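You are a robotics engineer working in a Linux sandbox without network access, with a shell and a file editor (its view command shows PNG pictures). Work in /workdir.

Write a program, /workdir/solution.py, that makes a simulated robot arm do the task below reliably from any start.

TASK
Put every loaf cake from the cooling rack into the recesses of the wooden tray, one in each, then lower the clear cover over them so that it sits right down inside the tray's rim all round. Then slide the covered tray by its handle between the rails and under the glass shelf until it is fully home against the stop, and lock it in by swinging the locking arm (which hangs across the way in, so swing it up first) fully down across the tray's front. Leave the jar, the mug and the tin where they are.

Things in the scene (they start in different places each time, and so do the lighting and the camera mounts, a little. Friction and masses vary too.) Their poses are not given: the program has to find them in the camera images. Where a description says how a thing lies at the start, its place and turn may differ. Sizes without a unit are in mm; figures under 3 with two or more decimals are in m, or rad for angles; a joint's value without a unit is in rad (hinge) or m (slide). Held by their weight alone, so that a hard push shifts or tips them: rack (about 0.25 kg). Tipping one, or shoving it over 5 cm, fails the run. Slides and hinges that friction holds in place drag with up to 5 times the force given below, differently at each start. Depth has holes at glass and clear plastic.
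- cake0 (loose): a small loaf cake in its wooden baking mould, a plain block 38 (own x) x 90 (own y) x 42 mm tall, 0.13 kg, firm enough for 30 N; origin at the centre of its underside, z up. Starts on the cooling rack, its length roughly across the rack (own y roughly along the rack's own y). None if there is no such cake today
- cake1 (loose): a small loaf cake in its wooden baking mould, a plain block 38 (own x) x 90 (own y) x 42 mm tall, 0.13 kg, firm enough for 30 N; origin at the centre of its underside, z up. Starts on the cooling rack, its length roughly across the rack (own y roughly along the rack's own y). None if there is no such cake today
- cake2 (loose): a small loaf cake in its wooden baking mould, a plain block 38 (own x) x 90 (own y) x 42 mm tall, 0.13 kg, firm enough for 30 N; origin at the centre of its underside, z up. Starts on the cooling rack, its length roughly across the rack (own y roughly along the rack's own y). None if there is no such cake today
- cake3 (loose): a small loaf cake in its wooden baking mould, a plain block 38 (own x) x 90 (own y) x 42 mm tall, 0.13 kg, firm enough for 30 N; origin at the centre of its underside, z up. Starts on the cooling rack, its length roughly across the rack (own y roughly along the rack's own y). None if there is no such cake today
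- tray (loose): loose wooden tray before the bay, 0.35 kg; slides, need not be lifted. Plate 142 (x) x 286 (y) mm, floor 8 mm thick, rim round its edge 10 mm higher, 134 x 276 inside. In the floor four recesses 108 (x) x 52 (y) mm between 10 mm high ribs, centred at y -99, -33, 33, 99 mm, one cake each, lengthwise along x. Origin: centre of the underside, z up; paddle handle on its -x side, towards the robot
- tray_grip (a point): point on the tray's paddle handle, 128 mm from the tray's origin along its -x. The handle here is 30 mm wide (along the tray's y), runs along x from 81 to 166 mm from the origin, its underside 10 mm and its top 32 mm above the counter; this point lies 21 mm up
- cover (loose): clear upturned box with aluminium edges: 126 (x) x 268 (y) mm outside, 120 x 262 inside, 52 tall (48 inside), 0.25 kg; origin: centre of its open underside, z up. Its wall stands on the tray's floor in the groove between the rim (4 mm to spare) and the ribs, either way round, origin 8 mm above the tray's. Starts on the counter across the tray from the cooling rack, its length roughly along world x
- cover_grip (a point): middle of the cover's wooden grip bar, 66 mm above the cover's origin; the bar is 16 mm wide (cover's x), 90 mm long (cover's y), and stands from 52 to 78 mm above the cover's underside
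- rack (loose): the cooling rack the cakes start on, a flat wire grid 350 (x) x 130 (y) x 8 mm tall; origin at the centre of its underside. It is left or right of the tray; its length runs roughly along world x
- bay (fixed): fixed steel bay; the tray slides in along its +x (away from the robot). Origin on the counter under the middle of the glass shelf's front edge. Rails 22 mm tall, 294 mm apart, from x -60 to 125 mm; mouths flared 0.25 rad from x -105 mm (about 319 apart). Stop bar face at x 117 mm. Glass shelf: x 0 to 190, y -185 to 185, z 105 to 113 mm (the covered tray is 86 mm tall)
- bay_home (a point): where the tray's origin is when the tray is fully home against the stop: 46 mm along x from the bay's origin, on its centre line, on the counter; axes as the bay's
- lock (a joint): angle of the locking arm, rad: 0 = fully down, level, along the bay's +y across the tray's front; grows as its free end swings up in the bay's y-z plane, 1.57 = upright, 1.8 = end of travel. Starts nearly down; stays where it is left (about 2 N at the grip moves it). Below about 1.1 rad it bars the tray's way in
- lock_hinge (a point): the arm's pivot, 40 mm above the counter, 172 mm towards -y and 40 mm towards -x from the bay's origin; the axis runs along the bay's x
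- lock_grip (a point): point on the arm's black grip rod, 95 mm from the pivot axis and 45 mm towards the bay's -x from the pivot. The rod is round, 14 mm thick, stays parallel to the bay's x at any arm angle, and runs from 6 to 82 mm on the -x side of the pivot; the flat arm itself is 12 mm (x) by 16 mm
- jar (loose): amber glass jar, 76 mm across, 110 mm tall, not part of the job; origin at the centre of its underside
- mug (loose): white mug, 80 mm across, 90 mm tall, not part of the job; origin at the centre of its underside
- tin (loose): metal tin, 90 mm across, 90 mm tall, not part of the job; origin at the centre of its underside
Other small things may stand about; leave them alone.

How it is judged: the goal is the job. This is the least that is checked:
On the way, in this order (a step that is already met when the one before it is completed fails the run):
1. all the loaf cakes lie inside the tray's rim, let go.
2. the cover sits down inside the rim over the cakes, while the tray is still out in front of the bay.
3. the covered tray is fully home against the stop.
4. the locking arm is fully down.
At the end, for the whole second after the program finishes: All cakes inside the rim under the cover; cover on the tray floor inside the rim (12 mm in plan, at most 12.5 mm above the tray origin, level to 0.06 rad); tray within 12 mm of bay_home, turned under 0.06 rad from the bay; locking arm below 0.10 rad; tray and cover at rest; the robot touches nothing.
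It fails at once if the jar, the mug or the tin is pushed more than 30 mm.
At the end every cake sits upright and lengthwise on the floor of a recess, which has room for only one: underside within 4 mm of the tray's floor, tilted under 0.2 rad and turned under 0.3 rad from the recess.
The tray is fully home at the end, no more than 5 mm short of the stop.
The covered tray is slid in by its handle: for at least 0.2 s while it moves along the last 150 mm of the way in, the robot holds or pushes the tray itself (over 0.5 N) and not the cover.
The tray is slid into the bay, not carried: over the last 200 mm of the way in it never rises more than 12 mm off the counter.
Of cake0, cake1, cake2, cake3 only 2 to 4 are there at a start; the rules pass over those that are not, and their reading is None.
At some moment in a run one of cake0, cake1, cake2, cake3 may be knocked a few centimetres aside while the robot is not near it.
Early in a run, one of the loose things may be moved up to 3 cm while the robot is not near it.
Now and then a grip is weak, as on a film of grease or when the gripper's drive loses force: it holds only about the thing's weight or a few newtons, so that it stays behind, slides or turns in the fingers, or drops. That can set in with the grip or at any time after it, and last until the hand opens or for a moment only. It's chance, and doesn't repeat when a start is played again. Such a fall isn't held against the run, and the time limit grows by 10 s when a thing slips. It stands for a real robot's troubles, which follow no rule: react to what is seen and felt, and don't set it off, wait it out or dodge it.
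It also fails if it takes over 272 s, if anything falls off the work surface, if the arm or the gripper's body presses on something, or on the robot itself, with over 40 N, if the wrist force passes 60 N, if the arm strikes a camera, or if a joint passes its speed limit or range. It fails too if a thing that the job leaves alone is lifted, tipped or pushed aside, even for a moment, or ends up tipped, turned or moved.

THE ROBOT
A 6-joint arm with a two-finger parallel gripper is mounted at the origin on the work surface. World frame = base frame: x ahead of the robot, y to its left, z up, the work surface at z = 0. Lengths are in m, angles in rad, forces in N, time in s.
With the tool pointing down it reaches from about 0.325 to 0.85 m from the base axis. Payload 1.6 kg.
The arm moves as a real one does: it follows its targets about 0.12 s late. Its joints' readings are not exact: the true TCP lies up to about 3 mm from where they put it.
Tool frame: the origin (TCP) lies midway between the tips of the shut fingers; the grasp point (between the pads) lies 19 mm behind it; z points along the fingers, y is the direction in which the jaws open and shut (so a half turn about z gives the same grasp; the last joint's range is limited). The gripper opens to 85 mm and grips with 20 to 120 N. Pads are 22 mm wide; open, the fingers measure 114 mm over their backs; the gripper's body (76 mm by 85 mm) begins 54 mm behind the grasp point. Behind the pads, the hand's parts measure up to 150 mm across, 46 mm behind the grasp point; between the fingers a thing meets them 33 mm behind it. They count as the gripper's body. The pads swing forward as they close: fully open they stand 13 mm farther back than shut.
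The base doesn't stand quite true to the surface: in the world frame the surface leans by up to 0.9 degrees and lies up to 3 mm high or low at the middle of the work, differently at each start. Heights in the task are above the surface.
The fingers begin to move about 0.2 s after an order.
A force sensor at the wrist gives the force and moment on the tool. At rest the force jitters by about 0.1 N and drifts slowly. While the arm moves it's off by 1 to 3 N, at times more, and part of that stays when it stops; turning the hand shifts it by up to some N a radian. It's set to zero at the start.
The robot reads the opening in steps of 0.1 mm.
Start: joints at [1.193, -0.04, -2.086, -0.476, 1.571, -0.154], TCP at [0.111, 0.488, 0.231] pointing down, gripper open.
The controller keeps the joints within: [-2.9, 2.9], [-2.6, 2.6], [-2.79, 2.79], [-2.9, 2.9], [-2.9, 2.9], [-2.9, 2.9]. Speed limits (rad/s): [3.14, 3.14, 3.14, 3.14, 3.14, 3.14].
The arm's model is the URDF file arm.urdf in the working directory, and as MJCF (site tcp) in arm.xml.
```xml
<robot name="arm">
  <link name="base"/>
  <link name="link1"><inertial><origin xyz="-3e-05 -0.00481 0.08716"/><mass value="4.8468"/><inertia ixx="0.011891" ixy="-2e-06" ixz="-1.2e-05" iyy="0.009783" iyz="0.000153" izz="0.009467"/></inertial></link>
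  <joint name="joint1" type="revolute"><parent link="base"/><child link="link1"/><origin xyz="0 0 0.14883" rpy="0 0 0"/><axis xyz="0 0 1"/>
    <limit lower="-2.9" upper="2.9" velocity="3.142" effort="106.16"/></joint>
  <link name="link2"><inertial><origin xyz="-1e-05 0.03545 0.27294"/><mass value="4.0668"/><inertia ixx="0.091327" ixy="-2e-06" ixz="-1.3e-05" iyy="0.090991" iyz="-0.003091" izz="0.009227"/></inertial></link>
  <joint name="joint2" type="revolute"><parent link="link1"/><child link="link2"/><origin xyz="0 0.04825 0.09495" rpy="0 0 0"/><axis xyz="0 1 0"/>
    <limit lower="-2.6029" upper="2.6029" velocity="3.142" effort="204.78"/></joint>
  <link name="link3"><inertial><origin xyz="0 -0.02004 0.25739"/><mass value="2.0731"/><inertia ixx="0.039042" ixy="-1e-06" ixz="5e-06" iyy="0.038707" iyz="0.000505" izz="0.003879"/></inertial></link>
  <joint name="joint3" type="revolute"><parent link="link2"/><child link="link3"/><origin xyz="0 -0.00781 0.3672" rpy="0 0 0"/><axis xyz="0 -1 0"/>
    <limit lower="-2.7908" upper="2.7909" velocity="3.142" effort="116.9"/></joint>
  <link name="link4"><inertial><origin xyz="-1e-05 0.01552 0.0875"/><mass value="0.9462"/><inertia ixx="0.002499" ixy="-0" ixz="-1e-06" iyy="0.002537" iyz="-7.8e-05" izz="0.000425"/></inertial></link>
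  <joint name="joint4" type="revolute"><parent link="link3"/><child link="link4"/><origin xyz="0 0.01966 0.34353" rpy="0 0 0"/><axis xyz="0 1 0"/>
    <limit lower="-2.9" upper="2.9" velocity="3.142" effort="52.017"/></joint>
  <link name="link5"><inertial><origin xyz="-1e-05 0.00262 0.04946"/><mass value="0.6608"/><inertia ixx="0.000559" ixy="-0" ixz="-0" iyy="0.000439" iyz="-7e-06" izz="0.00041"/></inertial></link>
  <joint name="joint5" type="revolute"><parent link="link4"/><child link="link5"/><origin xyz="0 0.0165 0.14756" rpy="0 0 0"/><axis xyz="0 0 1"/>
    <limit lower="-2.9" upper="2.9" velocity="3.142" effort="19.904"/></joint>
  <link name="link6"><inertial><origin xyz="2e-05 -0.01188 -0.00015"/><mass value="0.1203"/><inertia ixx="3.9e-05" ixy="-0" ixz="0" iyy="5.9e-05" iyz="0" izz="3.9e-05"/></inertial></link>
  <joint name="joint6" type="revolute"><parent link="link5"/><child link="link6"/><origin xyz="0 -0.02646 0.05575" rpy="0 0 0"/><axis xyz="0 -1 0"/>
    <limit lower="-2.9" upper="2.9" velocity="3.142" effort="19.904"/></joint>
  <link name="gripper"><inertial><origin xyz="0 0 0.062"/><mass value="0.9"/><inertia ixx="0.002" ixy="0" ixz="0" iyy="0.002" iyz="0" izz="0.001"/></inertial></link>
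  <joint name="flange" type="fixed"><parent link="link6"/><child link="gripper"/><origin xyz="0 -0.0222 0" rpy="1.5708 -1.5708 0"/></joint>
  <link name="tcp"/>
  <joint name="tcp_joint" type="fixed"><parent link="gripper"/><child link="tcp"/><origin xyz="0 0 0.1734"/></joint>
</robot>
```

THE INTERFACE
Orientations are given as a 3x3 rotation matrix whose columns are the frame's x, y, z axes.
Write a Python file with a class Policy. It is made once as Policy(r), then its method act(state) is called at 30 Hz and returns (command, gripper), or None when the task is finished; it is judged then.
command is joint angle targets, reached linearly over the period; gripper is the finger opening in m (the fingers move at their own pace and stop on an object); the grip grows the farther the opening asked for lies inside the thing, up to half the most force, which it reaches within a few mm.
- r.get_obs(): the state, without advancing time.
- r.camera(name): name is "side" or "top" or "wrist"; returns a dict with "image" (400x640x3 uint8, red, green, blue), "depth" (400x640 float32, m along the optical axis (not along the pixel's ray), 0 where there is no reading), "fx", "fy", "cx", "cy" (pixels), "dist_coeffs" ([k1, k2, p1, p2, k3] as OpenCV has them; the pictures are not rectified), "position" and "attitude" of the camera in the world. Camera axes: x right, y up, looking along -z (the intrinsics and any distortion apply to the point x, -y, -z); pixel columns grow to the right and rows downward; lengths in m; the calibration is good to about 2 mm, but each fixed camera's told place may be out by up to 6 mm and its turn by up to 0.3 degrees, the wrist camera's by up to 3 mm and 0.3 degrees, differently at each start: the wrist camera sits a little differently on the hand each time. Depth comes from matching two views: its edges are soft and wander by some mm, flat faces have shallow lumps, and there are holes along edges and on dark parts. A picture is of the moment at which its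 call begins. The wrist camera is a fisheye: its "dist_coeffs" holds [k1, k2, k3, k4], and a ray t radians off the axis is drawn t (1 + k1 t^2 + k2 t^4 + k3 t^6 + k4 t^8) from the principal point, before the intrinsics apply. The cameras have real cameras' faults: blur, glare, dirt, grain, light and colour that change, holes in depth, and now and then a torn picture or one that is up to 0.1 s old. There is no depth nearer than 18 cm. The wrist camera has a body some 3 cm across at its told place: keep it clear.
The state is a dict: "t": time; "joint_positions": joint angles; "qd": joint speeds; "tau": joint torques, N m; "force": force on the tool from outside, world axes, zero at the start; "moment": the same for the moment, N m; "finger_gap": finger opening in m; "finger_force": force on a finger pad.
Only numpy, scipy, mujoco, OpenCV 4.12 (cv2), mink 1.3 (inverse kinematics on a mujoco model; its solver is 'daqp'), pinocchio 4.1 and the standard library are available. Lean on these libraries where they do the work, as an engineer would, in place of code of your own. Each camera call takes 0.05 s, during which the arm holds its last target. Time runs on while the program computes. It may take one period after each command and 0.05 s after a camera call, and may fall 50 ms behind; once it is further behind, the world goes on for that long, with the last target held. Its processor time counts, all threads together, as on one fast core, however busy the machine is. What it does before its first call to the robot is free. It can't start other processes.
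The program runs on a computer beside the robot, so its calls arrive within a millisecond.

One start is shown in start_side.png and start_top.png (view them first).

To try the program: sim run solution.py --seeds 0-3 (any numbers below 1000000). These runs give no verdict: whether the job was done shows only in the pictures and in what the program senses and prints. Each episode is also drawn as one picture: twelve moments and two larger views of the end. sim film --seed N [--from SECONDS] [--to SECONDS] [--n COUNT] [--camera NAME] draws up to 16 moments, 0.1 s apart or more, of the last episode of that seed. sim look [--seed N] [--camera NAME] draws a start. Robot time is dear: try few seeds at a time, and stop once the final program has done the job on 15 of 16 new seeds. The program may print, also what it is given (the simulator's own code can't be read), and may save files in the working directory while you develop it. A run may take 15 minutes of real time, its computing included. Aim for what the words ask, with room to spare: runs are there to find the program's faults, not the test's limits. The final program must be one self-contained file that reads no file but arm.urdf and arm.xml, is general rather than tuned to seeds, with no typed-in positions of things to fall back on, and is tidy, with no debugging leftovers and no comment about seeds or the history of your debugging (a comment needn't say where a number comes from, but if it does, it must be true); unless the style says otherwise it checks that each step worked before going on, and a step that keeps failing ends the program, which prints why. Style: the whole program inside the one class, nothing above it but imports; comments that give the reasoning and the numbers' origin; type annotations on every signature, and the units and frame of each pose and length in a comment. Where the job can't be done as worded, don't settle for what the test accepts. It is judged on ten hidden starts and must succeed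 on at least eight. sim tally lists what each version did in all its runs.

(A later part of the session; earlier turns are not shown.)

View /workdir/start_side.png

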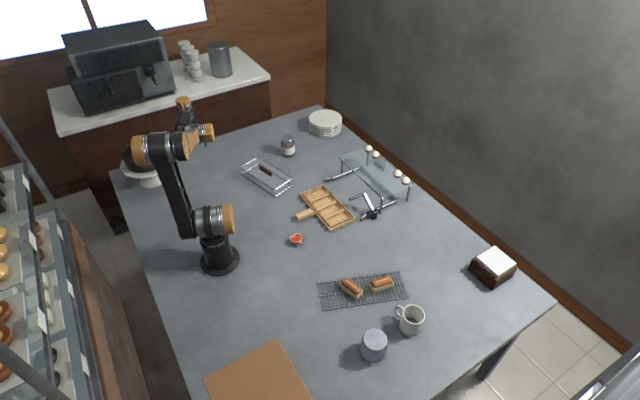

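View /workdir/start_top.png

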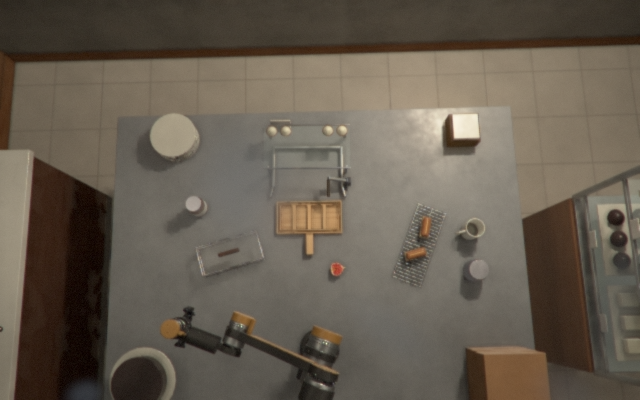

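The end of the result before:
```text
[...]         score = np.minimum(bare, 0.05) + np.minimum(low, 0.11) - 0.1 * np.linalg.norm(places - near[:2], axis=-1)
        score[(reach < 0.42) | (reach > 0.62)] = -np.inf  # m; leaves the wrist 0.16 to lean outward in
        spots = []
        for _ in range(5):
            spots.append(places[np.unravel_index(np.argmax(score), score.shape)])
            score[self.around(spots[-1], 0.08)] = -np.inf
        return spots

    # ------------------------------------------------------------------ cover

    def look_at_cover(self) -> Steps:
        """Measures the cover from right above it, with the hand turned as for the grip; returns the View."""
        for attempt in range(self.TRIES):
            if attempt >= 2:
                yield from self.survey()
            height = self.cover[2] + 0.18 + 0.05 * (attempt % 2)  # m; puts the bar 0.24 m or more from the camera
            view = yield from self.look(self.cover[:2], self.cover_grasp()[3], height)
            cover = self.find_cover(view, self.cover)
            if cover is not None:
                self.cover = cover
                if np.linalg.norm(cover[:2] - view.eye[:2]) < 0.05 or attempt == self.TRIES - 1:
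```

```bash
cd /workdir; sed -n 470,900p solution.py
```

```bash
cd /workdir; sed -n 900,1290p solution.py
```

```text
                if np.linalg.norm(cover[:2] - view.eye[:2]) < 0.05 or attempt == self.TRIES - 1:
                    return view
        raise self.GiveUp("the cover is no longer to be seen")

    def cover_grasp(self) -> Array:
        """The hand's pose on the middle of the bar, fingertips 5 mm above the lid, the way round that is handier."""
        grasps = [self.nearest_turn(self.compose(self.cover, [0, 0, 0.057, side * np.pi / 2, 0, 0]))
                  for side in (-1, 1)]
        return self.handiest(grasps)

    def handiest(self, poses: list[Array]) -> Array:
        """Of some hand poses, the one that needs the least turning and leaves the last joint 0.5 rad to spare."""
        costs = [abs(pose[3] - self.hand[3]) + 10 * (abs(pose[3] - self.bearing(pose)) > 2.4) for pose in poses]
        return poses[int(np.argmin(costs))]

    def carry_cover(self, goal: Array) -> Steps:
        """Takes the cover from where it was last measured to the pose `goal`, either way round; true if it arrived."""
        if not (yield from self.take(self.cover_grasp(), 0.045, 0.016, 60.0)):
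            return False
        self.relief[self.footprint(self.cover, self.COVER_BODY, 0.008)] = 0.0
        # The jaws have centred and squared the bar; along it, and in height, the hand sits where it came down.
        grasp = self.relative(self.cover, self.felt_pose())
        grasp[0], grasp[3] = 0.0, np.sign(grasp[3]) * np.pi / 2
        load = self.load_points(grasp, self.COVER_BODY)
        target = self.handiest([self.nearest_turn(self.compose(self.compose(goal, [0, 0, 0, flip, 0, 0]), grasp))
                                for flip in (0, np.pi)])
        self.cover = None  # in the hand it is no obstacle
        arrived = yield from self.carry(target, load, hover=True, lowest=grasp[2] + 0.064)  # m; cakes reach 0.050
        if arrived:
            yield from self.set_down(target, exact=True)
        else:
            self.say("the cover did not stay in the fingers")
        self.cover = np.array([*self.hand[:2], goal[2], self.hand[3] + np.pi / 2, 0, 0])
        yield from self.let_go(0.045)
        return arrived

    def cover_is_seated(self) -> bool:
        """Whether the cover is over the tray with all four corners down at the floor's height.

        On the rim or a rib it would stand 10 mm higher, and on a cake that lies across a rib about 4 mm.
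        """
        corners = self.place(self.cover, np.array(list(product((-0.063, 0.063), (-0.134, 0.134), (0.0,)))))
        off = np.linalg.norm(self.cover[:2] - self.tray[:2])
        return bool(np.abs(corners[:, 2] - self.FLOOR).max() < 0.003 and off < 0.035)

    def crusts_show(self, view: View) -> bool:
        """Whether, through the seated cover, a whole crust's width shows in each filled recess.

        A cake may be knocked over while the cover is fetched, and there is no depth through the lid. A crust is
        about twice as red as the mould and shadow that border it. A cake on its side shows only 14 mm of crust,
        too little to lie under both of the strips tried, 22 mm apart.
        """
        down = view.sight[..., 2] < -0.5
        spots = view.eye + view.sight[down] * ((0.047 - view.eye[2]) / view.sight[down][:, 2:])  # at crust height
        along = self.tray[3] + (self.cover[3] - self.tray[3] + np.pi / 2) % np.pi - np.pi / 2
        x, y, _ = self.local([*self.cover[:3], along, 0, 0], spots).T
        shown = set()
        for end in (-1, 1):  # the bar hides the cakes' middles, and its shadow dulls one of their ends
            band = (np.abs(x - end * 0.027) < 0.009) & (np.abs(y) < 0.14)
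            across, redness = y[band], view.redness[down][band]
            for number, shift in product(self.filled, np.linspace(-0.009, 0.009, 10)):
                strips = [np.median(redness[np.abs(across - self.RECESSES[number] - shift - offset) < 0.003])
                          for offset in (-0.011, 0.011, -0.022, 0.022)]
                if min(strips[:2]) > 1.15 * max(*strips[2:], 0.01):
                    shown.add(number)
        return shown == self.filled

    # ------------------------------------------------------------------ sliding the tray in

    def slide_home(self) -> Steps:
        """Grips the handle, lines the tray up with the rails and pushes until the stop is both felt and seen."""
        grasp = np.array([-0.122, 0, 0.011, 0, 0, 0])  # tray frame; the pads cover the handle's whole height
        stops = 0  # pushes in a row that ended against something
        for attempt in range(self.TRIES + 2):
            # The cover hides the rim from above, so the camera stands over the handle to see the near side.
            view = yield from self.look(self.place(self.tray, np.array([-0.11, 0, 0]))[:2], self.tray[3], 0.17)
            tray = self.find_tray(view, self.tray, covered=True)
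            if tray is None:
                continue
            self.tray, self.cover = tray, self.compose(tray, [0, 0, self.FLOOR, 0, 0, 0])
            x, y, _, yaw, _, _ = self.relative(self.bay, self.tray)
            # The camera places the tray to about 1 mm; after two pushes that ended alike the feel counts for more.
            if stops and self.HOME - x < min(stops, 2) * 0.002 and abs(y) < 0.008 and abs(yaw) < 0.045:
                self.say(f"the tray is home against the stop (seen {1000 * (x - self.HOME):+.1f} mm from there)")
                return
            if attempt:
                self.say(f"the tray is not surely home (seen {1000 * (x - self.HOME):+.1f} mm from there)")
            if attempt > self.TRIES:
                break
            if not (yield from self.take(self.compose(self.tray, grasp), 0.056, 0.030, 60.0)):
                continue
            # The flared mouths begin at bay x -0.105 and the tray's front is 0.071 ahead of its origin.
            # From x -0.13 on the rails hold it straight; if it jammed on the way it is drawn out and lined up anew.
            jammed = stops and self.HOME - x > 0.015
            if x < -0.13 or jammed:
                lined_up = self.compose(self.bay, [-0.185 if jammed else max(x, -0.185), 0, 0, 0, 0, 0])
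                yield from self.move(self.compose(lined_up, grasp), speed=0.04, spin=0.12, until=self.pressed(25.0))
            stops = stops + 1 if (yield from self.push_to_stop(self.HOME + grasp[0])) else 0
            self.tray = self.compose(self.felt_pose() * [1, 1, 0, 1, 0, 0], [-grasp[0], 0, 0, 0, 0, 0])
            self.cover = self.compose(self.tray, [0, 0, self.FLOOR, 0, 0, 0])
            yield from self.let_go(0.056)
        raise self.GiveUp("the tray could not be brought home against the stop")

    def push_to_stop(self, goal: float) -> Steps:
        """Pushes along the bay's x until something stops the hand, due at bay x `goal` (m); true if so felt.

        The arm is stiff, some 15 N to the mm, and late, so it is the low speed that keeps a jam's force small.
        """
        axes = self.turn(self.bay)
        drag, speed = 8.0, 0.0  # N, m/s
        while (left := goal - self.relative(self.bay, self.hand)[0]) > -0.012:
            if self.state["finger_force"] < 15.0:  # N; the tray could slew, or the hand slide on into the cover
                self.say("the grip on the handle went slack")
                return False
            force = axes.inv().apply(self.force() - self.unloaded)
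            if -force[0] > drag + (7.0 if left < 0.012 else 14.0) or np.linalg.norm(force) > self.MOST_FORCE:
                yield from self.ease_off(axes.apply([-1, 0, 0]))
                return True
            if left > 0.015:
                drag += 0.05 * (min(-force[0], 12.0) - drag)  # the sliding friction, averaged over about 0.7 s
            speed = min(speed + 0.003, 0.04, 0.005 + 1.5 * max(left - 0.006, 0))
            step = np.array([speed, *self.give_way(force[1:])]) * self.PERIOD
            yield self.order(self.hand + [*axes.apply(step), 0, 0, 0])
        return False

    def ease_off(self, direction: Array) -> Steps:
        """Backs away along `direction` until under 5 N push the hand that way, so it won't jump as it lets go."""
        for _ in range(30):
            if (self.force() - self.unloaded) @ direction < 5.0:
                return
            yield self.order(self.hand + [*(0.0001 * direction), 0, 0, 0])

    @staticmethod
    def give_way(force: Array) -> Array:
        """The speed (m/s) at which the hand yields to a force (N), past the 2 N that the sensor is off in motion."""
        return np.clip(0.0004 * (force - np.clip(force, -2.0, 2.0)), -0.012, 0.012)

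    # ------------------------------------------------------------------ lock

    def swing_lock(self, goal: float) -> Steps:
        """Swings the locking arm to the angle `goal` by its rod, which turns between the pads of the upright hand."""
        for attempt in range(self.TRIES + 1):
            spot = self.place(self.bay, np.array([-0.07, -0.05, 0]))[:2]
            view = yield from self.look(spot, self.bay[3], height=0.22)  # m; the raised rod is then in depth range
            self.measure_bay(view)
            if abs(self.lock - goal) < (0.05 if goal == 0 else 0.17):  # rad; down means under 0.10
                self.say(f"the lock stands at {self.lock:.2f} rad")
                return
            if attempt == self.TRIES:
                break
            # Turning between the pads, the rod creeps some 7 mm along them: towards the tips as it is raised.
            if (yield from self.take(self.rod_grasp(0.022 if goal else 0.014), 0.040, 0.014, 35.0)):
                # Down, it is driven on past its end of travel, so that the end itself stops it.
                yield from self.follow_arc(goal if goal else -0.16)
                yield from self.let_go(0.040)
        raise self.GiveUp(f"the lock stays at {self.lock:.2f} rad instead of {goal:.2f}")

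    def rod_grasp(self, depth: float) -> Array:
        """The hand's pose that has the middle of the lock's rod between the pads, `depth` (m) up from their tips."""
        rod = self.HINGE + [-0.048, 0.095 * np.cos(self.lock), 0.095 * np.sin(self.lock)]
        return self.compose(self.bay, [rod[0], rod[1], rod[2] - depth, 0, 0, 0])

    def follow_arc(self, goal: float) -> Steps:
        """Leads the gripped rod round to the angle `goal`, yielding across its way, until it is there or held up."""
        axes = self.turn(self.bay)
        angle, sense, rate, drag = self.lock, np.sign(goal - self.lock), 0.0, 14.0  # rad, sign, rad/s, N
        while (left := sense * (goal - angle)) > 0 and not self.emptied():
            tangent = max(angle, 0.0)  # what lies past the end of travel is only the rod's creep, straight down
            onward = sense * axes.apply([0, -np.sin(tangent), np.cos(tangent)])
            force = self.force() - self.unloaded
            resistance, ending = -force @ onward, sense < 0 and angle < 0.10
            if resistance > drag + (8.0 if ending else 18.0) or np.linalg.norm(force) > self.MOST_FORCE:
                yield from self.ease_off(-onward)
                return
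            if not ending:
                drag += 0.08 * (min(resistance, 20.0) - drag)  # the friction, averaged over about 0.4 s
            rate = min(rate + 0.02, 0.42, 0.08 + 2.0 * (max(angle - 0.10, 0) if sense < 0 else left))
            angle += sense * rate * self.PERIOD
            step = (0.095 * rate * onward + self.give_way(force + resistance * onward)) * self.PERIOD
            yield self.order(self.hand + [*step, 0, 0, 0])
        yield from self.wait(0.2)

    # ------------------------------------------------------------------ handling

    def approach(self, pose: Array) -> Steps:
        """Brings the hand to `pose` along its fingers; false if it ran into something on the way."""
        pose = self.nearest_turn(pose)
        near = self.nearest_turn(self.compose(pose, [0, 0, 0.045, 0, 0, 0]))
        yield from self.travel(np.array([*near[:2], max(near[2], min(self.hand[2], self.TRAVEL)), *near[3:]]))
        if not (yield from self.move(near, speed=0.2, until=self.pressed(10.0))):
            return False
        return (yield from self.move(pose, speed=0.042, until=self.pressed(7.0)))

    def take(self, pose: Array, opening: float, width: float, grip: float, doubt: float = 0.0) -> Steps:
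        """Comes to `pose` with the fingers at `opening` (m) and grips there as `close_on` does; true if it holds."""
        self.opening = opening
        if (yield from self.approach(pose)):
            yield from self.wait(0.2)
            self.unloaded = self.force()
            yield from self.close_on(width, grip, doubt)
            if abs(self.state["finger_gap"] - width) < 0.006 and not self.emptied():
                return True
            self.say(f"the fingers closed to {1000 * self.state['finger_gap']:.1f} mm, not to {1000 * width:.0f}")
        else:
            self.say("the fingers met something on the way down")
        yield from self.let_go(opening)
        return False

    def close_on(self, width: float, grip: float, doubt: float) -> Steps:
        """Closes the fingers with the force `grip` (N) on a thing `width` thick, or up to `doubt` more (m).

        As measured, the pads press with 45 N for each mm by which the order lies inside the gap that is read, and
        the thing gives a further 0.02 mm per N. Over the doubtful stretch the order leads the gap by only that
        much, so the force cannot overshoot wherever the thing is met.
        """
        lead = grip / 45000  # m
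        self.opening = width + doubt - (0.0 if doubt else lead + grip * 2e-5)
        yield from self.wait(0.3)
        yield from self.fingers_at_rest()
        still = 0  # periods since the fingers last moved
        while doubt and still < 11 and self.opening > width - 0.006:
            order = self.state["finger_gap"] - lead
            still = 0 if order < self.opening - 1e-5 else still + 1
            self.opening = min(self.opening, order)
            yield from self.wait(self.PERIOD)

    def fingers_at_rest(self) -> Steps:
        for _ in range(15):
            gap = self.state["finger_gap"]
            yield from self.wait(0.13)
            if abs(self.state["finger_gap"] - gap) < 0.00015:
                return

    def emptied(self) -> bool:
        """Whether the fingers have closed as far as ordered and press on nothing."""
        return self.state["finger_gap"] < self.opening + 0.00025 and self.state["finger_force"] < 1.0

    def carry(self, goal: Array, load: Array, hover: bool = False, lowest: float = 0.0) -> Steps:
        """Lifts the load (points, hand frame) and carries it level to the pose `goal`; false if it was lost.

        A load that falls a long way tumbles, so it goes no higher than the things on its way ask, and round the
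        raised lock rather than over it. With `hover` it stays at that height above the goal. `lowest` is a floor (m)
        for the TCP's height.
        """
        body, ground = np.vstack([load, self.hand_points(self.state["finger_gap"])]), self.ground(margin=0.012)
        routes = []
        for bow in (0.0, 0.03, 0.06, 0.09, -0.05):  # m towards the base
            needed = max(pose[2] - self.room(pose, body, ground) for pose in self.path(goal, np.linspace(0, 1, 20), bow))
            height = max(needed + 0.014, lowest, 0.0 if hover else goal[2], self.hand[2] - 0.03)
            routes.append((height + 0.2 * abs(bow), height, bow))
        _, height, bow = min(routes)
        raised = np.array([*self.hand[:2], max(height, self.hand[2]), *self.hand[3:]])
        if ((yield from self.move(raised, 0.12, until=self.upset(15.0)))
                and (yield from self.move(np.array([*goal[:2], height, *goal[3:]]), 0.17, 0.8, self.upset(15.0), bow))):
            return True
        if not self.emptied():  # it ran into something, so it is lowered where it is rather than dropped
            self.say("the load ran into something")
            yield from self.set_down(np.array([*self.hand[:2], -load[:, 2].min(), *self.hand[3:]]))
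        return False

    def set_down(self, pose: Array, exact: bool = False) -> Steps:
        """Lowers the load, due to touch with the hand at `pose`, until the wrist feels it stand on something."""
        above = pose + [0, 0, 0.015, 0, 0, 0]  # m; just over the tray's rim and ribs
        if (yield from self.move(above, speed=0.05, until=self.upset(7.0))):
            yield from (self.settle() if exact else self.wait(0.15))
            hanging, felt = self.force()[2], 0
            # Contact must be felt twice running, since the sensor has blips.
            while felt < 2 and self.hand[2] > pose[2] - 0.008 and not self.emptied():
                yield self.order(self.hand - [0, 0, 0.011 * self.PERIOD, 0, 0, 0])
                felt = felt + 1 if self.force()[2] - hanging > 4.0 else 0
            yield self.order(self.hand + [0, 0, 0.001, 0, 0, 0])  # takes back what the arm is behind by
        yield from self.ease_off(np.array([0, 0, 1.0]))

    def upset(self, limit: float) -> Callable[[], bool]:
        """A test for the load having left the fingers, or run into something with more than `limit` (N)."""
        pressed = self.pressed(limit)

        def test() -> bool:
            return pressed() or self.emptied()
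        return test

    def let_go(self, opening: float) -> Steps:
        """Opens the fingers to `opening` (m) and draws the hand clear."""
        self.opening = max(opening, self.state["finger_gap"] + 0.006)
        yield from self.wait(0.3)
        yield from self.fingers_at_rest()
        yield from self.withdraw()

    def withdraw(self) -> Steps:
        """Draws the hand back along its fingers; whatever comes next takes it up from there."""
        yield from self.move(self.nearest_turn(self.compose(self.hand, [0, 0, 0.04, 0, 0, 0])), speed=0.1)
        self.trim[:] = 0

    # ------------------------------------------------------------------ motion

    def look(self, spot: Array, yaw: float, height: float) -> Steps:
        """Puts the camera over (x, y) `spot`, the TCP at `height` (m) and the hand at `yaw`; returns the View."""
        pose = self.nearest_turn(np.array([*(spot - 0.069 * np.array([np.cos(yaw), np.sin(yaw)])), height, yaw, 0, 0]))
        reach = np.linalg.norm(pose[:2])
        pose[:2] *= np.clip(reach, self.NEAREST, self.FARTHEST - 0.05) / reach
        yield from self.travel(pose)
        return (yield from self.picture())

    def travel(self, goal: Array) -> Steps:
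        """Moves the empty hand to the pose `goal`: up as far as the way asks, across, then down."""
        body, ground = self.hand_points(0.085), self.ground(margin=0.02)
        shares = np.linspace(0, 1, 20)
        lack = np.array([0.02 - self.room(pose, body, ground) for pose in self.path(goal, shares)])
        if lack.max() > 0:
            needed = (self.hand[2] + shares * (goal[2] - self.hand[2]) + lack).max()
            height = max(min(needed, self.TRAVEL + 0.05), min(self.hand[2], goal[2]))
            if height > self.hand[2]:
                yield from self.move(np.array([*self.hand[:2], height, *self.hand[3:]]))
            if height > goal[2]:
                yield from self.move(np.array([*goal[:2], height, *goal[3:]]))
        yield from self.move(goal)

    def path(self, goal: Array, shares: Array, bow: float = 0.0) -> Array:
        """Hand poses at these shares of the way to `goal`, its middle bent `bow` (m) towards the base, reach allowing."""
        poses = self.hand + shares[:, None] * (goal - self.hand)
        reach = np.linalg.norm(poses[:, :2], axis=1)
        limits = min(self.NEAREST, *reach[[0, -1]]), max(self.FARTHEST, *reach[[0, -1]])
        poses[:, :2] *= (np.clip(reach - bow * np.sin(np.pi * shares), *limits) / reach)[:, None]
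        return poses

    def move(self, goal: Array, speed: float = 0.28, spin: float = 1.0, until: Callable[[], bool] | None = None,
             bow: float = 0.0) -> Steps:
        """Moves to the pose `goal` at a mean `speed` (m/s) and `spin` (rad/s); false if `until` stopped it first.

        The profile is minimum jerk, which peaks at 1.9 times the mean: 1 rad/s leaves a third of the joints' limit.
        """
        change = goal - self.hand
        swing = self.bearing(goal) - self.bearing(self.hand)
        distance = np.hypot(np.linalg.norm(change[:3]), 2 * bow)
        angle = max(np.abs(change[3:]).max(), abs(change[3] - swing), abs(swing))
        if distance < 1e-4 and angle < 1e-3:
            return True
        duration = max(distance / speed, angle / spin, 1.6 * np.sqrt(distance), 0.7 * np.sqrt(angle), 0.25)
        time = np.linspace(0, 1, int(duration / self.PERIOD) + 2)[1:]
        for pose in self.path(goal, time ** 3 * (10 - 15 * time + 6 * time ** 2), bow):
            yield self.order(pose)
            if until is not None and until():
                # The arm is 0.12 s behind its target and would go on pressing, so the target comes back to it.
                yield self.order((self.hand + self.felt_pose()) / 2)
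                return False
        return True

    def pressed(self, limit: float) -> Callable[[], bool]:
        """A test for the wrist force having changed by more than `limit` (N) from what it is now."""
        rest = self.force()

        def test() -> bool:
            return bool(np.linalg.norm(self.force() - rest) > limit)
        return test

    def force(self) -> Array:
        """The wrist force (N); the counter leans too little for the frame to matter."""
        return np.array(self.state["force"])

    def wait(self, duration: float) -> Steps:
        for _ in range(round(duration / self.PERIOD)):
            yield self.joints + self.trim, self.opening

    def settle(self) -> Steps:
        """Trims away the joints' standing error, which is worth about 1 mm at the TCP."""
        yield from self.wait(0.4)
        self.trim += self.joints - self.state["joint_positions"]
        yield from self.wait(0.3)

    def order(self, pose: Array) -> Command:
        """The command that puts the hand at `pose`; no joint is asked for more than 2.7 of its 3.14 rad/s."""
        self.hand = np.array(pose)
        step = self.solve(pose, self.joints, 2) - self.joints
        self.joints = self.joints + step / max(1.0, np.abs(step).max() / (2.7 * self.PERIOD))
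        return self.joints + self.trim, self.opening

    def solve(self, pose: Array, joints: Array, rounds: int) -> Array:
        """Inverse kinematics for a hand pose, by Newton rounds from `joints` (rad)."""
        tool = np.eye(4)  # world frame; the tool's z runs along the fingers, against the hand frame's
        tool[:3, :3] = (self.turn(self.counter) * self.turn(pose)).as_matrix() * [1, -1, -1]
        tool[:3, 3] = self.place(self.counter, pose[:3])
        self.tcp_task.set_target(mink.SE3.from_matrix(tool))
        self.arm.update(joints)
        for _ in range(rounds):
            step = mink.solve_ik(self.arm, [self.tcp_task], 1.0, "daqp", damping=1e-6)
            self.arm.integrate_inplace(step / max(1.0, np.abs(step).max() / 0.5), 1.0)
        return self.arm.q.copy()

    def reachable(self, pose: Array) -> bool:
        """Whether the arm gets to this hand pose well inside its joints' range, with its wrist clear of the counter."""
        start = np.array([self.bearing(pose), *self.joints[1:5], self.bearing(pose) - pose[3]])
        joints = self.solve(pose, np.clip(start, *(0.95 * self.model.jnt_range.T)), 12)
        there = np.linalg.norm(self.tcp_task.compute_error(self.arm)) < 1e-3
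        inside = np.all(np.abs(joints) < self.model.jnt_range[:, 1] - 0.06)
        return bool(there and inside and self.arm.data.body("link4").xpos[2] > 0.15)

    def felt_pose(self) -> Array:
        """The hand's pose by the joints' readings."""
        self.arm.update(np.array(self.state["joint_positions"]))
        tool = self.arm.get_transform_frame_to_world("tcp", "site").as_matrix()
        angles = Rotation.from_matrix(tool[:3, :3] * [1, -1, -1]).as_euler("ZYX")
        return self.nearest_turn(self.relative(self.counter, np.array([*tool[:3, 3], *angles])))

    def nearest_turn(self, pose: Array) -> Array:
        """The same hand pose with its yaw within half a turn of its bearing, as the last joint's range has it."""
        pose = np.array(pose, float)
        pose[3] = self.bearing(pose) + (pose[3] - self.bearing(pose) + np.pi) % (2 * np.pi) - np.pi
        return pose

    # ------------------------------------------------------------------ room to move

    def hand_points(self, opening: float) -> Array:
        """Points (m, hand frame) on the hand's underside with the fingers at `opening`, from the task's sizes."""
        half = opening / 2
        back = 0.013 * (opening / 0.085) ** 2  # the pads swing back on an arc as they open
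        fine = [[-0.012, 0.012, half, half + 0.015, back, back], [-0.012, 0.012, -half - 0.015, -half, back, back]]
        coarse = [[-0.020, 0.020, -half - 0.033, half + 0.033, back + 0.036, back + 0.036],  # knuckles
                  [-0.042, 0.042, -0.068, 0.068, 0.070, 0.070],  # body
                  [0.050, 0.088, -0.020, 0.020, 0.122, 0.122]]  # camera, 69 mm out and 142 mm up
        wrist = [[-0.048, 0.048, -0.048, 0.048, 0.090, 0.270]]  # up to its last joints; it matters when the hand leans
        return np.vstack([self.box_points(np.array(boxes), spacing)
                          for boxes, spacing in ((fine, 0.004), (coarse, 0.008), (wrist, 0.02))])

    def load_points(self, grasp: Array, boxes: Array) -> Array:
        """Points (m, hand frame) through a thing's boxes when the hand has the pose `grasp` in the thing's frame."""
        return self.local(grasp, self.box_points(boxes, 0.012))

    @staticmethod
    def cake_box(size: Array) -> Array:
        """A cake of this size (m) as a box in its Cake pose's frame."""
        return np.array([[-size[0] / 2, size[0] / 2, -size[1] / 2, size[1] / 2, -size[2], 0]])
```

```text
        return np.array([[-size[0] / 2, size[0] / 2, -size[1] / 2, size[1] / 2, -size[2], 0]])

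    @staticmethod
    def box_points(boxes: Array, spacing: float = 0.008) -> Array:
        """A grid of points through the boxes, at most `spacing` (m) apart."""
        grids = [np.meshgrid(*[np.linspace(low, high, int(np.ceil((high - low) / spacing)) + 1)
                               for low, high in box.reshape(3, 2)]) for box in boxes]
        return np.vstack([np.stack(grid, axis=-1).reshape(-1, 3) for grid in grids])

    def ground(self, margin: float = 0.0, without: tuple[Array, Array] | None = None) -> Array:
        """Map of the heights (m) to keep above, spread sideways by `margin` (m), less one thing (pose, boxes).

        The shelf and the cover give no depth, and the lock is often too near to give any, so they come from models.
        """
        ground = np.nan_to_num(self.relief)
        if without is not None:
            ground[self.footprint(*without, 0.005)] = 0.0
        solids = [] if self.cover is None else [(self.cover, self.COVER_BODY), (self.cover, self.COVER_BAR)]
        if self.bay is not None:
            arm = self.compose(self.bay, [*self.HINGE, 0, 0, self.lock])
            solids += [(self.bay, self.BAY_SHELF), (arm, self.LOCK_ARM), (arm, self.LOCK_ROD)]
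        for pose, boxes in solids:
            cells = self.footprint(pose, boxes, 0.0)
            ground[cells] = np.maximum(ground[cells], self.place(pose, self.box_points(boxes, 1.0))[:, 2].max())
        across = 2 * round(margin / self.CELL) + 1
        return cv2.dilate(ground, cv2.getStructuringElement(cv2.MORPH_ELLIPSE, (across, across)))

    def room(self, pose: Array, body: Array, ground: Array) -> float:
        """The least height (m) above `ground` of the points `body`, given in the frame of `pose`."""
        points = self.place(pose, body)
        return float((points[:, 2] - ground[self.cells(points)]).min())

    def footprint(self, pose: Array, boxes: Array, margin: float) -> Array:
        """Map of the cells under the boxes of a thing at `pose`, the boxes grown by `margin` (m)."""
        mask = np.zeros(self.MAP_SHAPE, np.uint8)
        for box in boxes + margin * np.array([-1, 1, -1, 1, 0, 0]):
            corners = self.place(pose, np.array(list(product(*box.reshape(3, 2)))))
            outline = 16 * ((corners[:, :2] - self.MAP_CORNER) / self.CELL - 0.5)
            cv2.fillConvexPoly(mask, cv2.convexHull(outline[:, ::-1].round().astype(np.int32)), 1, shift=4)
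        return mask > 0

    def cells(self, points: Array) -> tuple[Array, Array]:
        """Map indices of points; those beyond the map fall on its border."""
        index = np.clip((points[:, :2] - self.MAP_CORNER) // self.CELL, 0, np.array(self.MAP_SHAPE) - 1).astype(int)
        return index[:, 0], index[:, 1]

    def cell_places(self) -> Array:
        """(x, y) of every map cell's middle."""
        return self.MAP_CORNER + (np.moveaxis(np.indices(self.MAP_SHAPE), 0, -1) + 0.5) * self.CELL

    # ------------------------------------------------------------------ seeing

    def picture(self) -> Steps:
        """Takes a wrist picture once the arm is still, enters it in the relief and returns it as a View."""
        for _ in range(self.TRIES):
            yield from self.wait(0.35)  # s; the arm lags by 0.12 and a picture may be 0.1 old
            view = self.read(self.r.camera("wrist"))
            if view is not None:
                fresh = self.height_map(view.points[view.solid])
                # Far off, the view is so slanting that it sees little of the tops, so it only fills gaps there.
                near = np.linalg.norm(self.cell_places() - view.eye[:2], axis=-1) < 0.9 * view.eye[2]
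                self.relief = np.where(np.isfinite(fresh) & (near | np.isnan(self.relief)), fresh, self.relief)
                return view
        raise self.GiveUp("the wrist camera does not show a flat counter")

    def read(self, shot: dict[str, Any]) -> View | None:
        """Turns a wrist picture into points, levelled on the counter that it shows; None if it shows none."""
        if self.rays is None:
            pixels = np.moveaxis(np.indices(shot["depth"].shape)[::-1], 0, -1).astype(float)
            matrix = np.array([[shot["fx"], 0, shot["cx"]], [0, shot["fy"], shot["cy"]], [0, 0, 1]])
            flat = cv2.fisheye.undistortPoints(pixels, matrix, np.array(shot["dist_coeffs"]))
            self.rays = np.dstack([flat[..., 0], -flat[..., 1], -np.ones(flat.shape[:2])])
        # Beyond 70 degrees off the axis (tangent 2.75) depth along the axis places a point too poorly.
        seen = (shot["depth"] > 0) & (np.abs(self.rays[..., :2]).max(axis=-1) < 2.75)
        eye = np.array(shot["position"]) + self.turn(self.hand).apply(self.mount_error)  # world frame
        sight = self.rays @ np.array(shot["attitude"]).T
        points = sight[seen] * shot["depth"][seen, None] + eye
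        sample = points[::7]
        sample = sample[(np.linalg.norm(sample[:, :2] - eye[:2], axis=1) < 0.5) & (np.abs(sample[:, 2]) < 0.03)]
        if len(sample) < 1000:
            return None
        terms, plane = np.c_[sample[:, :2], np.ones(len(sample))], np.zeros(3)
        for band in (0.03, 0.008, 0.005, 0.003, 0.002, 0.002, 0.002):  # m; narrows until the tray and rack drop out
            flat = np.abs(sample[:, 2] - terms @ plane) < band
            plane = np.linalg.lstsq(terms[flat], sample[flat, 2], rcond=None)[0]
        if flat.mean() < 0.5 or np.abs(plane[:2]).max() > 0.03:
            return None
        # Turning the points about the camera until this plane is level takes out the camera's own tilt error.
        level = self.plane_pose(plane)
        above = self.local(level, eye)[2]
        eye_seen = np.array([*self.local(self.counter, eye)[:2], above])
        sight = sight @ self.turn(level).as_matrix()
        points = sight[seen] * shot["depth"][seen, None] + eye_seen
        heights = np.full(seen.shape, np.inf, np.float32)
        heights[seen] = points[:, 2]
        lowest, highest = cv2.erode(heights, np.ones((3, 3)))[seen], cv2.dilate(heights, np.ones((3, 3)))[seen]
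        solid = (points[:, 2] - lowest < 0.005) | (highest - points[:, 2] < 0.003)
        colour = cv2.blur(shot["image"], (3, 3)) + 1.0
        colour /= np.median(colour[seen][np.abs(points[:, 2]) < 0.002][::20], axis=0)
        colour /= colour.sum(axis=-1, keepdims=True)
        return self.View(points, colour[seen], solid, eye_seen, plane, sight, colour[..., 0] - colour[..., 1])

    @staticmethod
    def plane_pose(plane: Array) -> Array:
        """The pose (world frame) whose xy plane is z = a x + b y + c."""
        return np.array([0, 0, plane[2], 0, -np.arctan(plane[0]), np.arctan(plane[1])])

    def set_counter(self, plane: Array) -> None:
        """Lays the counter frame on a plane (world frame), leaving the hand where it is."""
        world = self.compose(self.counter, self.hand)
        self.counter = self.plane_pose(plane)
        self.hand = self.nearest_turn(self.relative(self.counter, world))

    def merge(self, views: list[View]) -> View:
        """Joins views, taking each patch of counter from the camera that stood nearest to it, with some overlap."""
        parts = []
        for view in views:
            away = [np.linalg.norm(view.points[:, :2] - other.eye[:2], axis=1) for other in [view, *views]]
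            keep = away[0] < np.min(away, axis=0) + 0.08
            parts.append((view.points[keep], view.colour[keep], view.solid[keep]))
        points, colour, solid = [np.concatenate(part) for part in zip(*parts)]
        return replace(views[-1], points=points, colour=colour, solid=solid)

    def height_map(self, points: Array) -> Array:
        """Map of the highest point (m) in each cell; gaps one cell wide are filled, the rest is NaN."""
        heights = np.full(self.MAP_SHAPE, -1, np.float32)
        np.maximum.at(heights, self.cells(points), points[:, 2].astype(np.float32))
        heights = np.where(heights > -1, heights, cv2.morphologyEx(heights, cv2.MORPH_CLOSE, np.ones((3, 3))))
        heights[[0, -1]], heights[:, [0, -1]] = -1, -1
        return np.where(heights > -0.02, heights, np.nan)

    def match(self, layers: list[tuple[Array, Array, float]], yaws: Array, allowed: Array) -> tuple[Array, float]:
        """The level pose, with its origin on an `allowed` cell, at which a template fits best, and its score.

        A layer is (map of flags, boxes, weight), and scores its weight times the share of set flags under its boxes.
        """
        half = int(max(np.hypot(np.abs(boxes[:, :2]).max(), np.abs(boxes[:, 2:4]).max())
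                       for _, boxes, _ in layers) / self.CELL) + 1
        column, row, width, height = cv2.boundingRect(allowed.astype(np.uint8))
        window = np.s_[row:row + height + 2 * half, column:column + width + 2 * half]
        maps = [np.pad(flags.astype(np.float32), half)[window] for flags, _, _ in layers]
        barred = ~allowed[row:row + height, column:column + width]
        centre = self.MAP_CORNER + (half + 0.5) * self.CELL
        best, best_score = np.zeros(6), -np.inf
        for yaw in yaws:
            score = np.where(barred, -np.inf, 0.0)
            for flags, (_, boxes, weight) in zip(maps, layers):
                stamp = self.footprint([*centre, 0, yaw, 0, 0], boxes * [1, 1, 1, 1, 0, 0], -0.001)
                stamp = stamp[:2 * half + 1, :2 * half + 1].astype(np.float32)
                score += weight / stamp.sum() * cv2.matchTemplate(flags, stamp, cv2.TM_CCORR)
            if score.max() > best_score:
                cell = np.array(np.unravel_index(np.argmax(score), score.shape)) + [row, column]
                best, best_score = np.array([*(self.MAP_CORNER + (cell + 0.5) * self.CELL), 0, yaw, 0, 0]), score.max()
        return best, float(best_score)

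    def around(self, spot: Sequence[float], radius: float) -> Array:
        """Map of the cells within `radius` (m) of (x, y)."""
        mask = np.zeros(self.MAP_SHAPE, np.uint8)
        row, column = self.cells(np.array([spot[:2]]))
        return cv2.circle(mask, (int(column[0]), int(row[0])), round(radius / self.CELL), 1, -1) > 0

    @staticmethod
    def distance(points: Array, boxes: Array, rounding: float = 0.0) -> Array:
        """Signed distance (m) from points to the nearest of the boxes, their edges rounded to a radius (m)."""
        nearest = np.full(len(points), np.inf)
        axes = np.ascontiguousarray(points.T)
        for box in boxes:
            x, y, z = [np.abs(axis - (low + high) / 2) - (high - low) / 2 + rounding
                       for axis, low, high in zip(axes, box[::2], box[1::2])]
            outside = np.sqrt(np.maximum(x, 0) ** 2 + np.maximum(y, 0) ** 2 + np.maximum(z, 0) ** 2)
            nearest = np.minimum(nearest, outside + np.minimum(np.maximum(np.maximum(x, y), z), 0) - rounding)
        return nearest

    @staticmethod
    def refine(misfit: Callable[[Array, Array], Array], guess: Array, free: Sequence[int], points: Array,
               most: int = 2500) -> Array:
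        """Adjusts the `free` entries of `guess` (3 lengths, then angles) until `misfit(guess, points)` (m) is least.

        The loss is Cauchy's, first at 4 mm to pull in from a cell or two away, then at the depth's own noise, 1 mm.
        """
        points, values = points[::len(points) // most + 1], np.array(guess, float)
        # The solver's first step is one unit long, so units of 2 mm and 0.02 rad keep it from leaping a thin part.
        units = np.diag(np.where(np.arange(len(values)) < 3, 0.002, 0.02))[list(free)]

        def residuals(change: np.ndarray) -> np.ndarray:
            return misfit(values + change @ units, points)
        for scale in (0.004, 0.001):
            fit = least_squares(residuals, np.zeros(len(units)), loss="cauchy", f_scale=scale, ftol=2e-4, max_nfev=15)
            values = values + fit.x @ units
        return values

    def find_tray(self, view: View, near: Array | None, covered: bool = False) -> Array | None:
        """The tray's pose, sought near an earlier one or, without that, all over the map; None if it is not there."""
        heights = self.height_map(view.points)
        raised = np.abs(heights - 0.018) < 0.005
        beside = np.array([[-160, -90, 22, 40, 0, 0], [-160, -90, -40, -22, 0, 0], [-190, -174, -15, 15, 0, 0],
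                           [-90, -78, 25, 140, 0, 0], [-90, -78, -140, -25, 0, 0]]) / 1000  # bare counter
        layers = [(np.abs(heights - 0.032) < 0.005, self.TRAY_HANDLE, 1.0), (heights > 0.005, beside, -1.0),
                  (raised, self.TRAY_RIM[:1] if covered else np.vstack([self.TRAY_RIM, self.TRAY_RIBS]), 1.0)]
        if near is None:  # its handle is towards the robot
            pose, score = self.match(layers, np.arange(-0.7, 0.71, 0.05), self.around([0, 0], self.FARTHEST))
        else:
            pose, score = self.match(layers, near[3] + np.arange(-0.32, 0.33, 0.04), self.around(near, 0.09))
        own = self.local(pose, view.points)
        # Flat faces say nothing about the pose in plan, so the points used are those near the walls.
        close = np.flatnonzero((np.abs(own[:, 0] + 0.047) < 0.128) & (np.abs(own[:, 1]) < 0.152) & (own[:, 2] < 0.036))
        walls = self.TRAY[1:] * [1, 1, 1, 1, 0, 0] + [0, 0, 0, 0, -1, 1]
        close = close[np.abs(self.distance(own[close], walls)) < 0.007]
        if score < 0.6 or len(close) < 300:
            return None

        def misfit(pose: np.ndarray, points: np.ndarray) -> np.ndarray:
            return np.minimum(self.distance(self.local(pose, points), self.TRAY), points[:, 2])
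        return self.refine(misfit, pose, (0, 1, 3), view.points[close], most=4000)

    def find_cover(self, view: View, near: Array | None) -> Array | None:
        """The cover's pose, tilt included: it shows as a bar and thin edges round a hole in the depth."""
        heights = self.height_map(view.points)
        lid = np.array([[-52, -18, -120, 120, 0, 0], [18, 52, -120, 120, 0, 0], [-18, 18, 60, 120, 0, 0],
                        [-18, 18, -120, -60, 0, 0]]) / 1000
        high = (heights > 0.04) & (heights < 0.15)
        layers = [(high & (heights > 0.065), self.COVER_BAR, 1.0), (np.isfinite(heights), lid, -2.0),
                  (cv2.dilate(high.astype(np.uint8), np.ones((3, 3))), self.COVER_EDGES, 1.0)]
        allowed = self.around([0, 0], self.FARTHEST) if near is None else self.around(near, 0.15)
        allowed &= (heights > 0.065) & (heights < 0.15) & ~self.footprint(self.bay, self.BAY_SHELF, 0.01)
        if not allowed.any():
            return None
        pose, score = self.match(layers, np.arange(0, np.pi, 0.06), allowed)
        own = np.abs(self.local(pose, view.points))
        bar = (own[:, 0] < 0.016) & (own[:, 1] < 0.055) & (view.points[:, 2] > 0.06)
        if score < 0.8 or bar.sum() < 30:
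            return None
        pose[2] = np.median(view.points[bar, 2]) - 0.078
        model = np.vstack([self.COVER_BAR, self.COVER_EDGES])
        points = view.points[(own[:, 0] < 0.075) & (own[:, 1] < 0.146) & (view.points[:, 2] > pose[2] + 0.025)]

        def misfit(pose: np.ndarray, points: np.ndarray) -> np.ndarray:
            return self.distance(self.local(pose, points), model)
        return self.refine(misfit, pose, range(6), points)

    def search_bay(self, view: View) -> Array:
        """The bay's rough pose: two rails with bare counter between them, and behind that the shelf's hole."""
        heights = self.height_map(view.points)
        rails = np.array([[-100, 0, 147, 165, 0, 0], [-100, 0, -165, -147, 0, 0]]) / 1000
        edge = np.array([[-3, 6, -180, 180, 0, 0]]) / 1000
        layers = [(heights > 0.012, rails, 1.0), (np.abs(heights - 0.110) < 0.010, edge, 1.0),
                  (heights < 0.005, np.array([[-0.1, -0.01, -0.06, 0.135, 0, 0]]), 1.0),
                  (np.isnan(heights), np.array([[0.06, 0.12, -0.17, 0.17, 0, 0]]), 1.0)]
        before = self.place(self.tray, np.array([0.2, 0, 0]))  # the tray stands before the bay and faces it
        pose, score = self.match(layers, self.tray[3] + np.arange(-0.5, 0.51, 0.025), self.around(before, 0.18))
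        if score < 2.0:
            raise self.GiveUp("the bay is nowhere to be seen")
        return pose

    def lock_distance(self, points: Array, angle: float) -> Array:
        """Distance (m) from points in the bay frame to the locking arm and its rod at this angle."""
        own = self.local([*self.HINGE, 0, 0, angle], points)
        return np.minimum(self.distance(own, self.LOCK_ARM), self.distance(own, self.LOCK_ROD, 0.007))

    def search_lock(self, view: View) -> float:
        """The lock's rough angle: the one at which most points lie on it."""
        own = self.local(self.bay, view.points)
        own = own[self.distance(own, np.array([[-0.13, -0.028, -0.215, -0.06, 0.03, 0.155]])) < 0]
        angles = np.arange(0, 1.81, 0.02)
        counts = [np.sum(np.abs(self.lock_distance(own, angle)) < 0.003) for angle in angles]
        return float(angles[np.argmax(counts)])

    def measure_bay(self, view: View) -> None:
        """Fits the bay's pose and the lock's angle together, to the rails, the shelf's edge and the lock itself."""
        def misfit(values: np.ndarray, points: np.ndarray) -> np.ndarray:
            own = self.local(values[:6], points)
            flare = self.local([-0.060, 0.147, 0, -0.25, 0, 0], np.c_[own[:, 0], np.abs(own[:, 1]), own[:, 2]])
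            fixed = self.distance(own, np.vstack([self.BAY_RAILS, self.BAY_SHELF, self.LOCK_POST]))
            return np.min([fixed, self.distance(flare, self.BAY_FLARE), self.lock_distance(own, values[6])], axis=0)
        values = np.array([*self.bay, self.search_lock(view)])
        points = view.points[(np.linalg.norm(view.points[:, :2] - self.bay[:2], axis=1) < 0.25)
                             & (view.points[:, 2] > 0.005)]
        for band in (0.012, 0.005):  # m
            values = self.refine(misfit, values, (0, 1, 3, 6), points[np.abs(misfit(values, points)) < band])
        self.bay, self.lock = values[:6], float(values[6])

    def find_cakes(self, view: View, radius: float) -> list[Cake]:
        """The cakes within `radius` (m) of the spot under the camera."""
        # Glare can wash a cake's colour out, so colour only has to tell it from things as tall as the tin and the mug:
        # crust and mould have over 0.09 more red than blue, steel and china about none.
        keep = view.solid & (view.points[:, 2] > 0.030)
        points, warm = view.points[keep], view.colour[keep, 0] - view.colour[keep, 2] > 0.05
        in_bay = self.local(self.bay, points)
        apart = np.minimum(self.lock_distance(in_bay, self.lock), self.distance(in_bay, self.LOCK_POST)) > 0.008
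        heights = self.height_map(points[apart])
        flags = (heights < 0.080) | ((heights < 0.125) & (self.height_map(points[apart & warm]) > 0.080))
        flags &= ~(self.footprint(self.tray, self.TRAY_HANDLE, 0.008) & (heights < 0.036))
        flags &= ~self.footprint(self.bay, self.BAY_SHELF, 0.0) & self.around([0, 0], self.FARTHEST + 0.03)
        if self.cover is not None:
            flags &= ~self.footprint(self.cover, np.vstack([self.COVER_BAR, self.COVER_EDGES]), 0.005)
        allowed = self.around(view.eye, min(radius, 2.0))
        core = np.array([[-42, 42, -15, 15, 0, 0]]) / 1000
        ring = np.array([[-45, 45, 20, 25, 0, 0], [-45, 45, -25, -20, 0, 0], [48, 54, -19, 19, 0, 0],
                         [-54, -48, -19, 19, 0, 0]]) / 1000
        count, labels, stats, _ = cv2.connectedComponentsWithStats(flags.astype(np.uint8))
        cakes = []
        for label in np.flatnonzero(stats[1:, cv2.CC_STAT_AREA] > 90) + 1:  # cells; even an end face has 170
            blob = labels == label
            while blob.sum() > 90 and (blob & allowed).any():  # cakes that touch make one blob
                top = float(np.percentile(heights[blob], 70))
                on_end = bool(top > 0.082 and blob.sum() < 260)
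                if on_end:
                    (row, column), _, degrees = cv2.minAreaRect(np.argwhere(blob).astype(np.float32))
                    spot = self.MAP_CORNER + (np.array([row, column]) + 0.5) * self.CELL
                    pose, size = np.array([*spot, top, np.radians(degrees), 0, 0]), np.array([0.040, 0.040, 0.090])
                else:
                    pose, score = self.match([(blob, core, 1.0), (blob, ring, -0.5)], np.arange(0, np.pi, 0.1), blob)
                    if score < 0.6:  # a whole cake scores over 0.9, or 0.8 with another touching it
                        break
                    size = self.UPRIGHT
                    pose[2] = np.percentile(heights[blob & self.footprint(pose, core, 0.0)], 70)
                cake = self.fit_cake(view, pose, on_end)
                blob &= ~self.footprint(pose, self.cake_box(size), 0.003)
                if cake is not None and allowed[self.cells(cake.pose[None])][0]:
                    cakes.append(cake)
        return cakes

    def fit_cake(self, view: View, pose: Array, on_end: bool) -> Cake | None:
        """Fits a cake to the points about a rough pose, each way up that it might be; None if it is no cake.

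        The shape tells how it lies, since the crust is rounded and the mould is square; colour is too easily washed
        out by glare. It is asked only which way the crust faces when that is sideways.
        """
        size = np.array([0.040, 0.040, 0.090]) if on_end else self.UPRIGHT
        close = np.flatnonzero(np.abs(view.points[:, :2] - pose[:2]).max(axis=1) < 0.06)
        own = self.local(pose, view.points[close])
        about = self.distance(own, self.cake_box(size * [1, 1, 0] + [0, 0, 0.03]) + [0, 0, 0, 0, 0, 0.02]) < 0.005
        close, own = close[about], own[about]
        top = (own[:, 2] > -0.010) & view.solid[close]
        if top.sum() < 30:
            return None
        redness = view.colour[close[top], 0] - view.colour[close[top], 1]
        redder = (redness - redness.mean()) @ own[top, :2]  # direction in which the top gets redder
        if on_end:
            quarters = np.round(np.arctan2(redder[1], redder[0]) / (np.pi / 2))
            pose, lies = self.compose(pose, [0, 0, 0, quarters * np.pi / 2, 0, 0]), [([2, 1, 0], [1, 0, 0])]
        else:
            lies = [([0, 1, 2], [0, 0, 1]), ([0, 1, 2], [0, 0, -1]), ([0, 2, 1], [0, np.sign(redder[1]), 0])]
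        fits = [self.fit_lie(view.points[close], self.Cake(pose, self.UPRIGHT[order], np.array(crust, float)))
                for order, crust in lies]
        cake, error = fits[int(np.argmin([error for _, error in fits]))]
        # Real cakes fit to about 0.6 mm, and even on its side one is 38 mm tall, which the tray's handle (32) is not.
        return cake if error < 0.0012 and cake.pose[2] > 0.035 else None

    def fit_lie(self, points: Array, cake: Cake) -> tuple[Cake, float]:
        """Refines the pose of a cake that lies one given way up; also returns the points' mean misfit (m)."""
        # From depth pictures: the crust is the upper 14 mm, 2 mm slimmer than the mould and rounded to 11 mm.
        whole, sides, outward = self.cake_box(cake.size), np.repeat(cake.crust, 2), np.array([-1, 1] * 3)
        mould = whole - 0.014 * outward * (sides == outward)
        dome = whole - 0.002 * outward * (sides == 0)

        def misfit(pose: np.ndarray, points: np.ndarray) -> np.ndarray:
            own = self.local(pose, points)
            return np.minimum(self.distance(own, mould), self.distance(own, dome, 0.011))
        pose = self.refine(misfit, cake.pose, range(6), points, most=1000)
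        return replace(cake, pose=pose), float(np.minimum(np.abs(misfit(pose, points)), 0.003).mean())

    # ------------------------------------------------------------------ poses

    @staticmethod
    def turn(pose: Sequence[float]) -> Rotation:
        return Rotation.from_euler("ZYX", pose[3:6])

    @staticmethod
    def bearing(pose: Sequence[float]) -> float:
        """The direction (rad) of a place from the robot's base."""
        return float(np.arctan2(pose[1], pose[0]))

    def place(self, pose: Sequence[float], points: Array) -> Array:
        """Points (m) given in the frame of `pose`, in the frame that the pose itself is given in."""
        return points @ self.turn(pose).as_matrix().T + pose[:3]

    def local(self, pose: Sequence[float], points: Array) -> Array:
        """The reverse of `place`."""
        return (points - pose[:3]) @ self.turn(pose).as_matrix()

    def compose(self, pose: Sequence[float], inner: Sequence[float]) -> Array:
        """The pose `inner`, given in the frame of `pose`, in the frame that `pose` is given in."""
        return np.array([*self.place(pose, np.array(inner[:3])), *(self.turn(pose) * self.turn(inner)).as_euler("ZYX")])

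    def relative(self, pose: Sequence[float], other: Sequence[float]) -> Array:
        """The pose `other` in the frame of `pose`."""
        angles = (self.turn(pose).inv() * self.turn(other)).as_euler("ZYX")
        return np.array([*self.local(pose, np.array(other[:3])), *angles])
```

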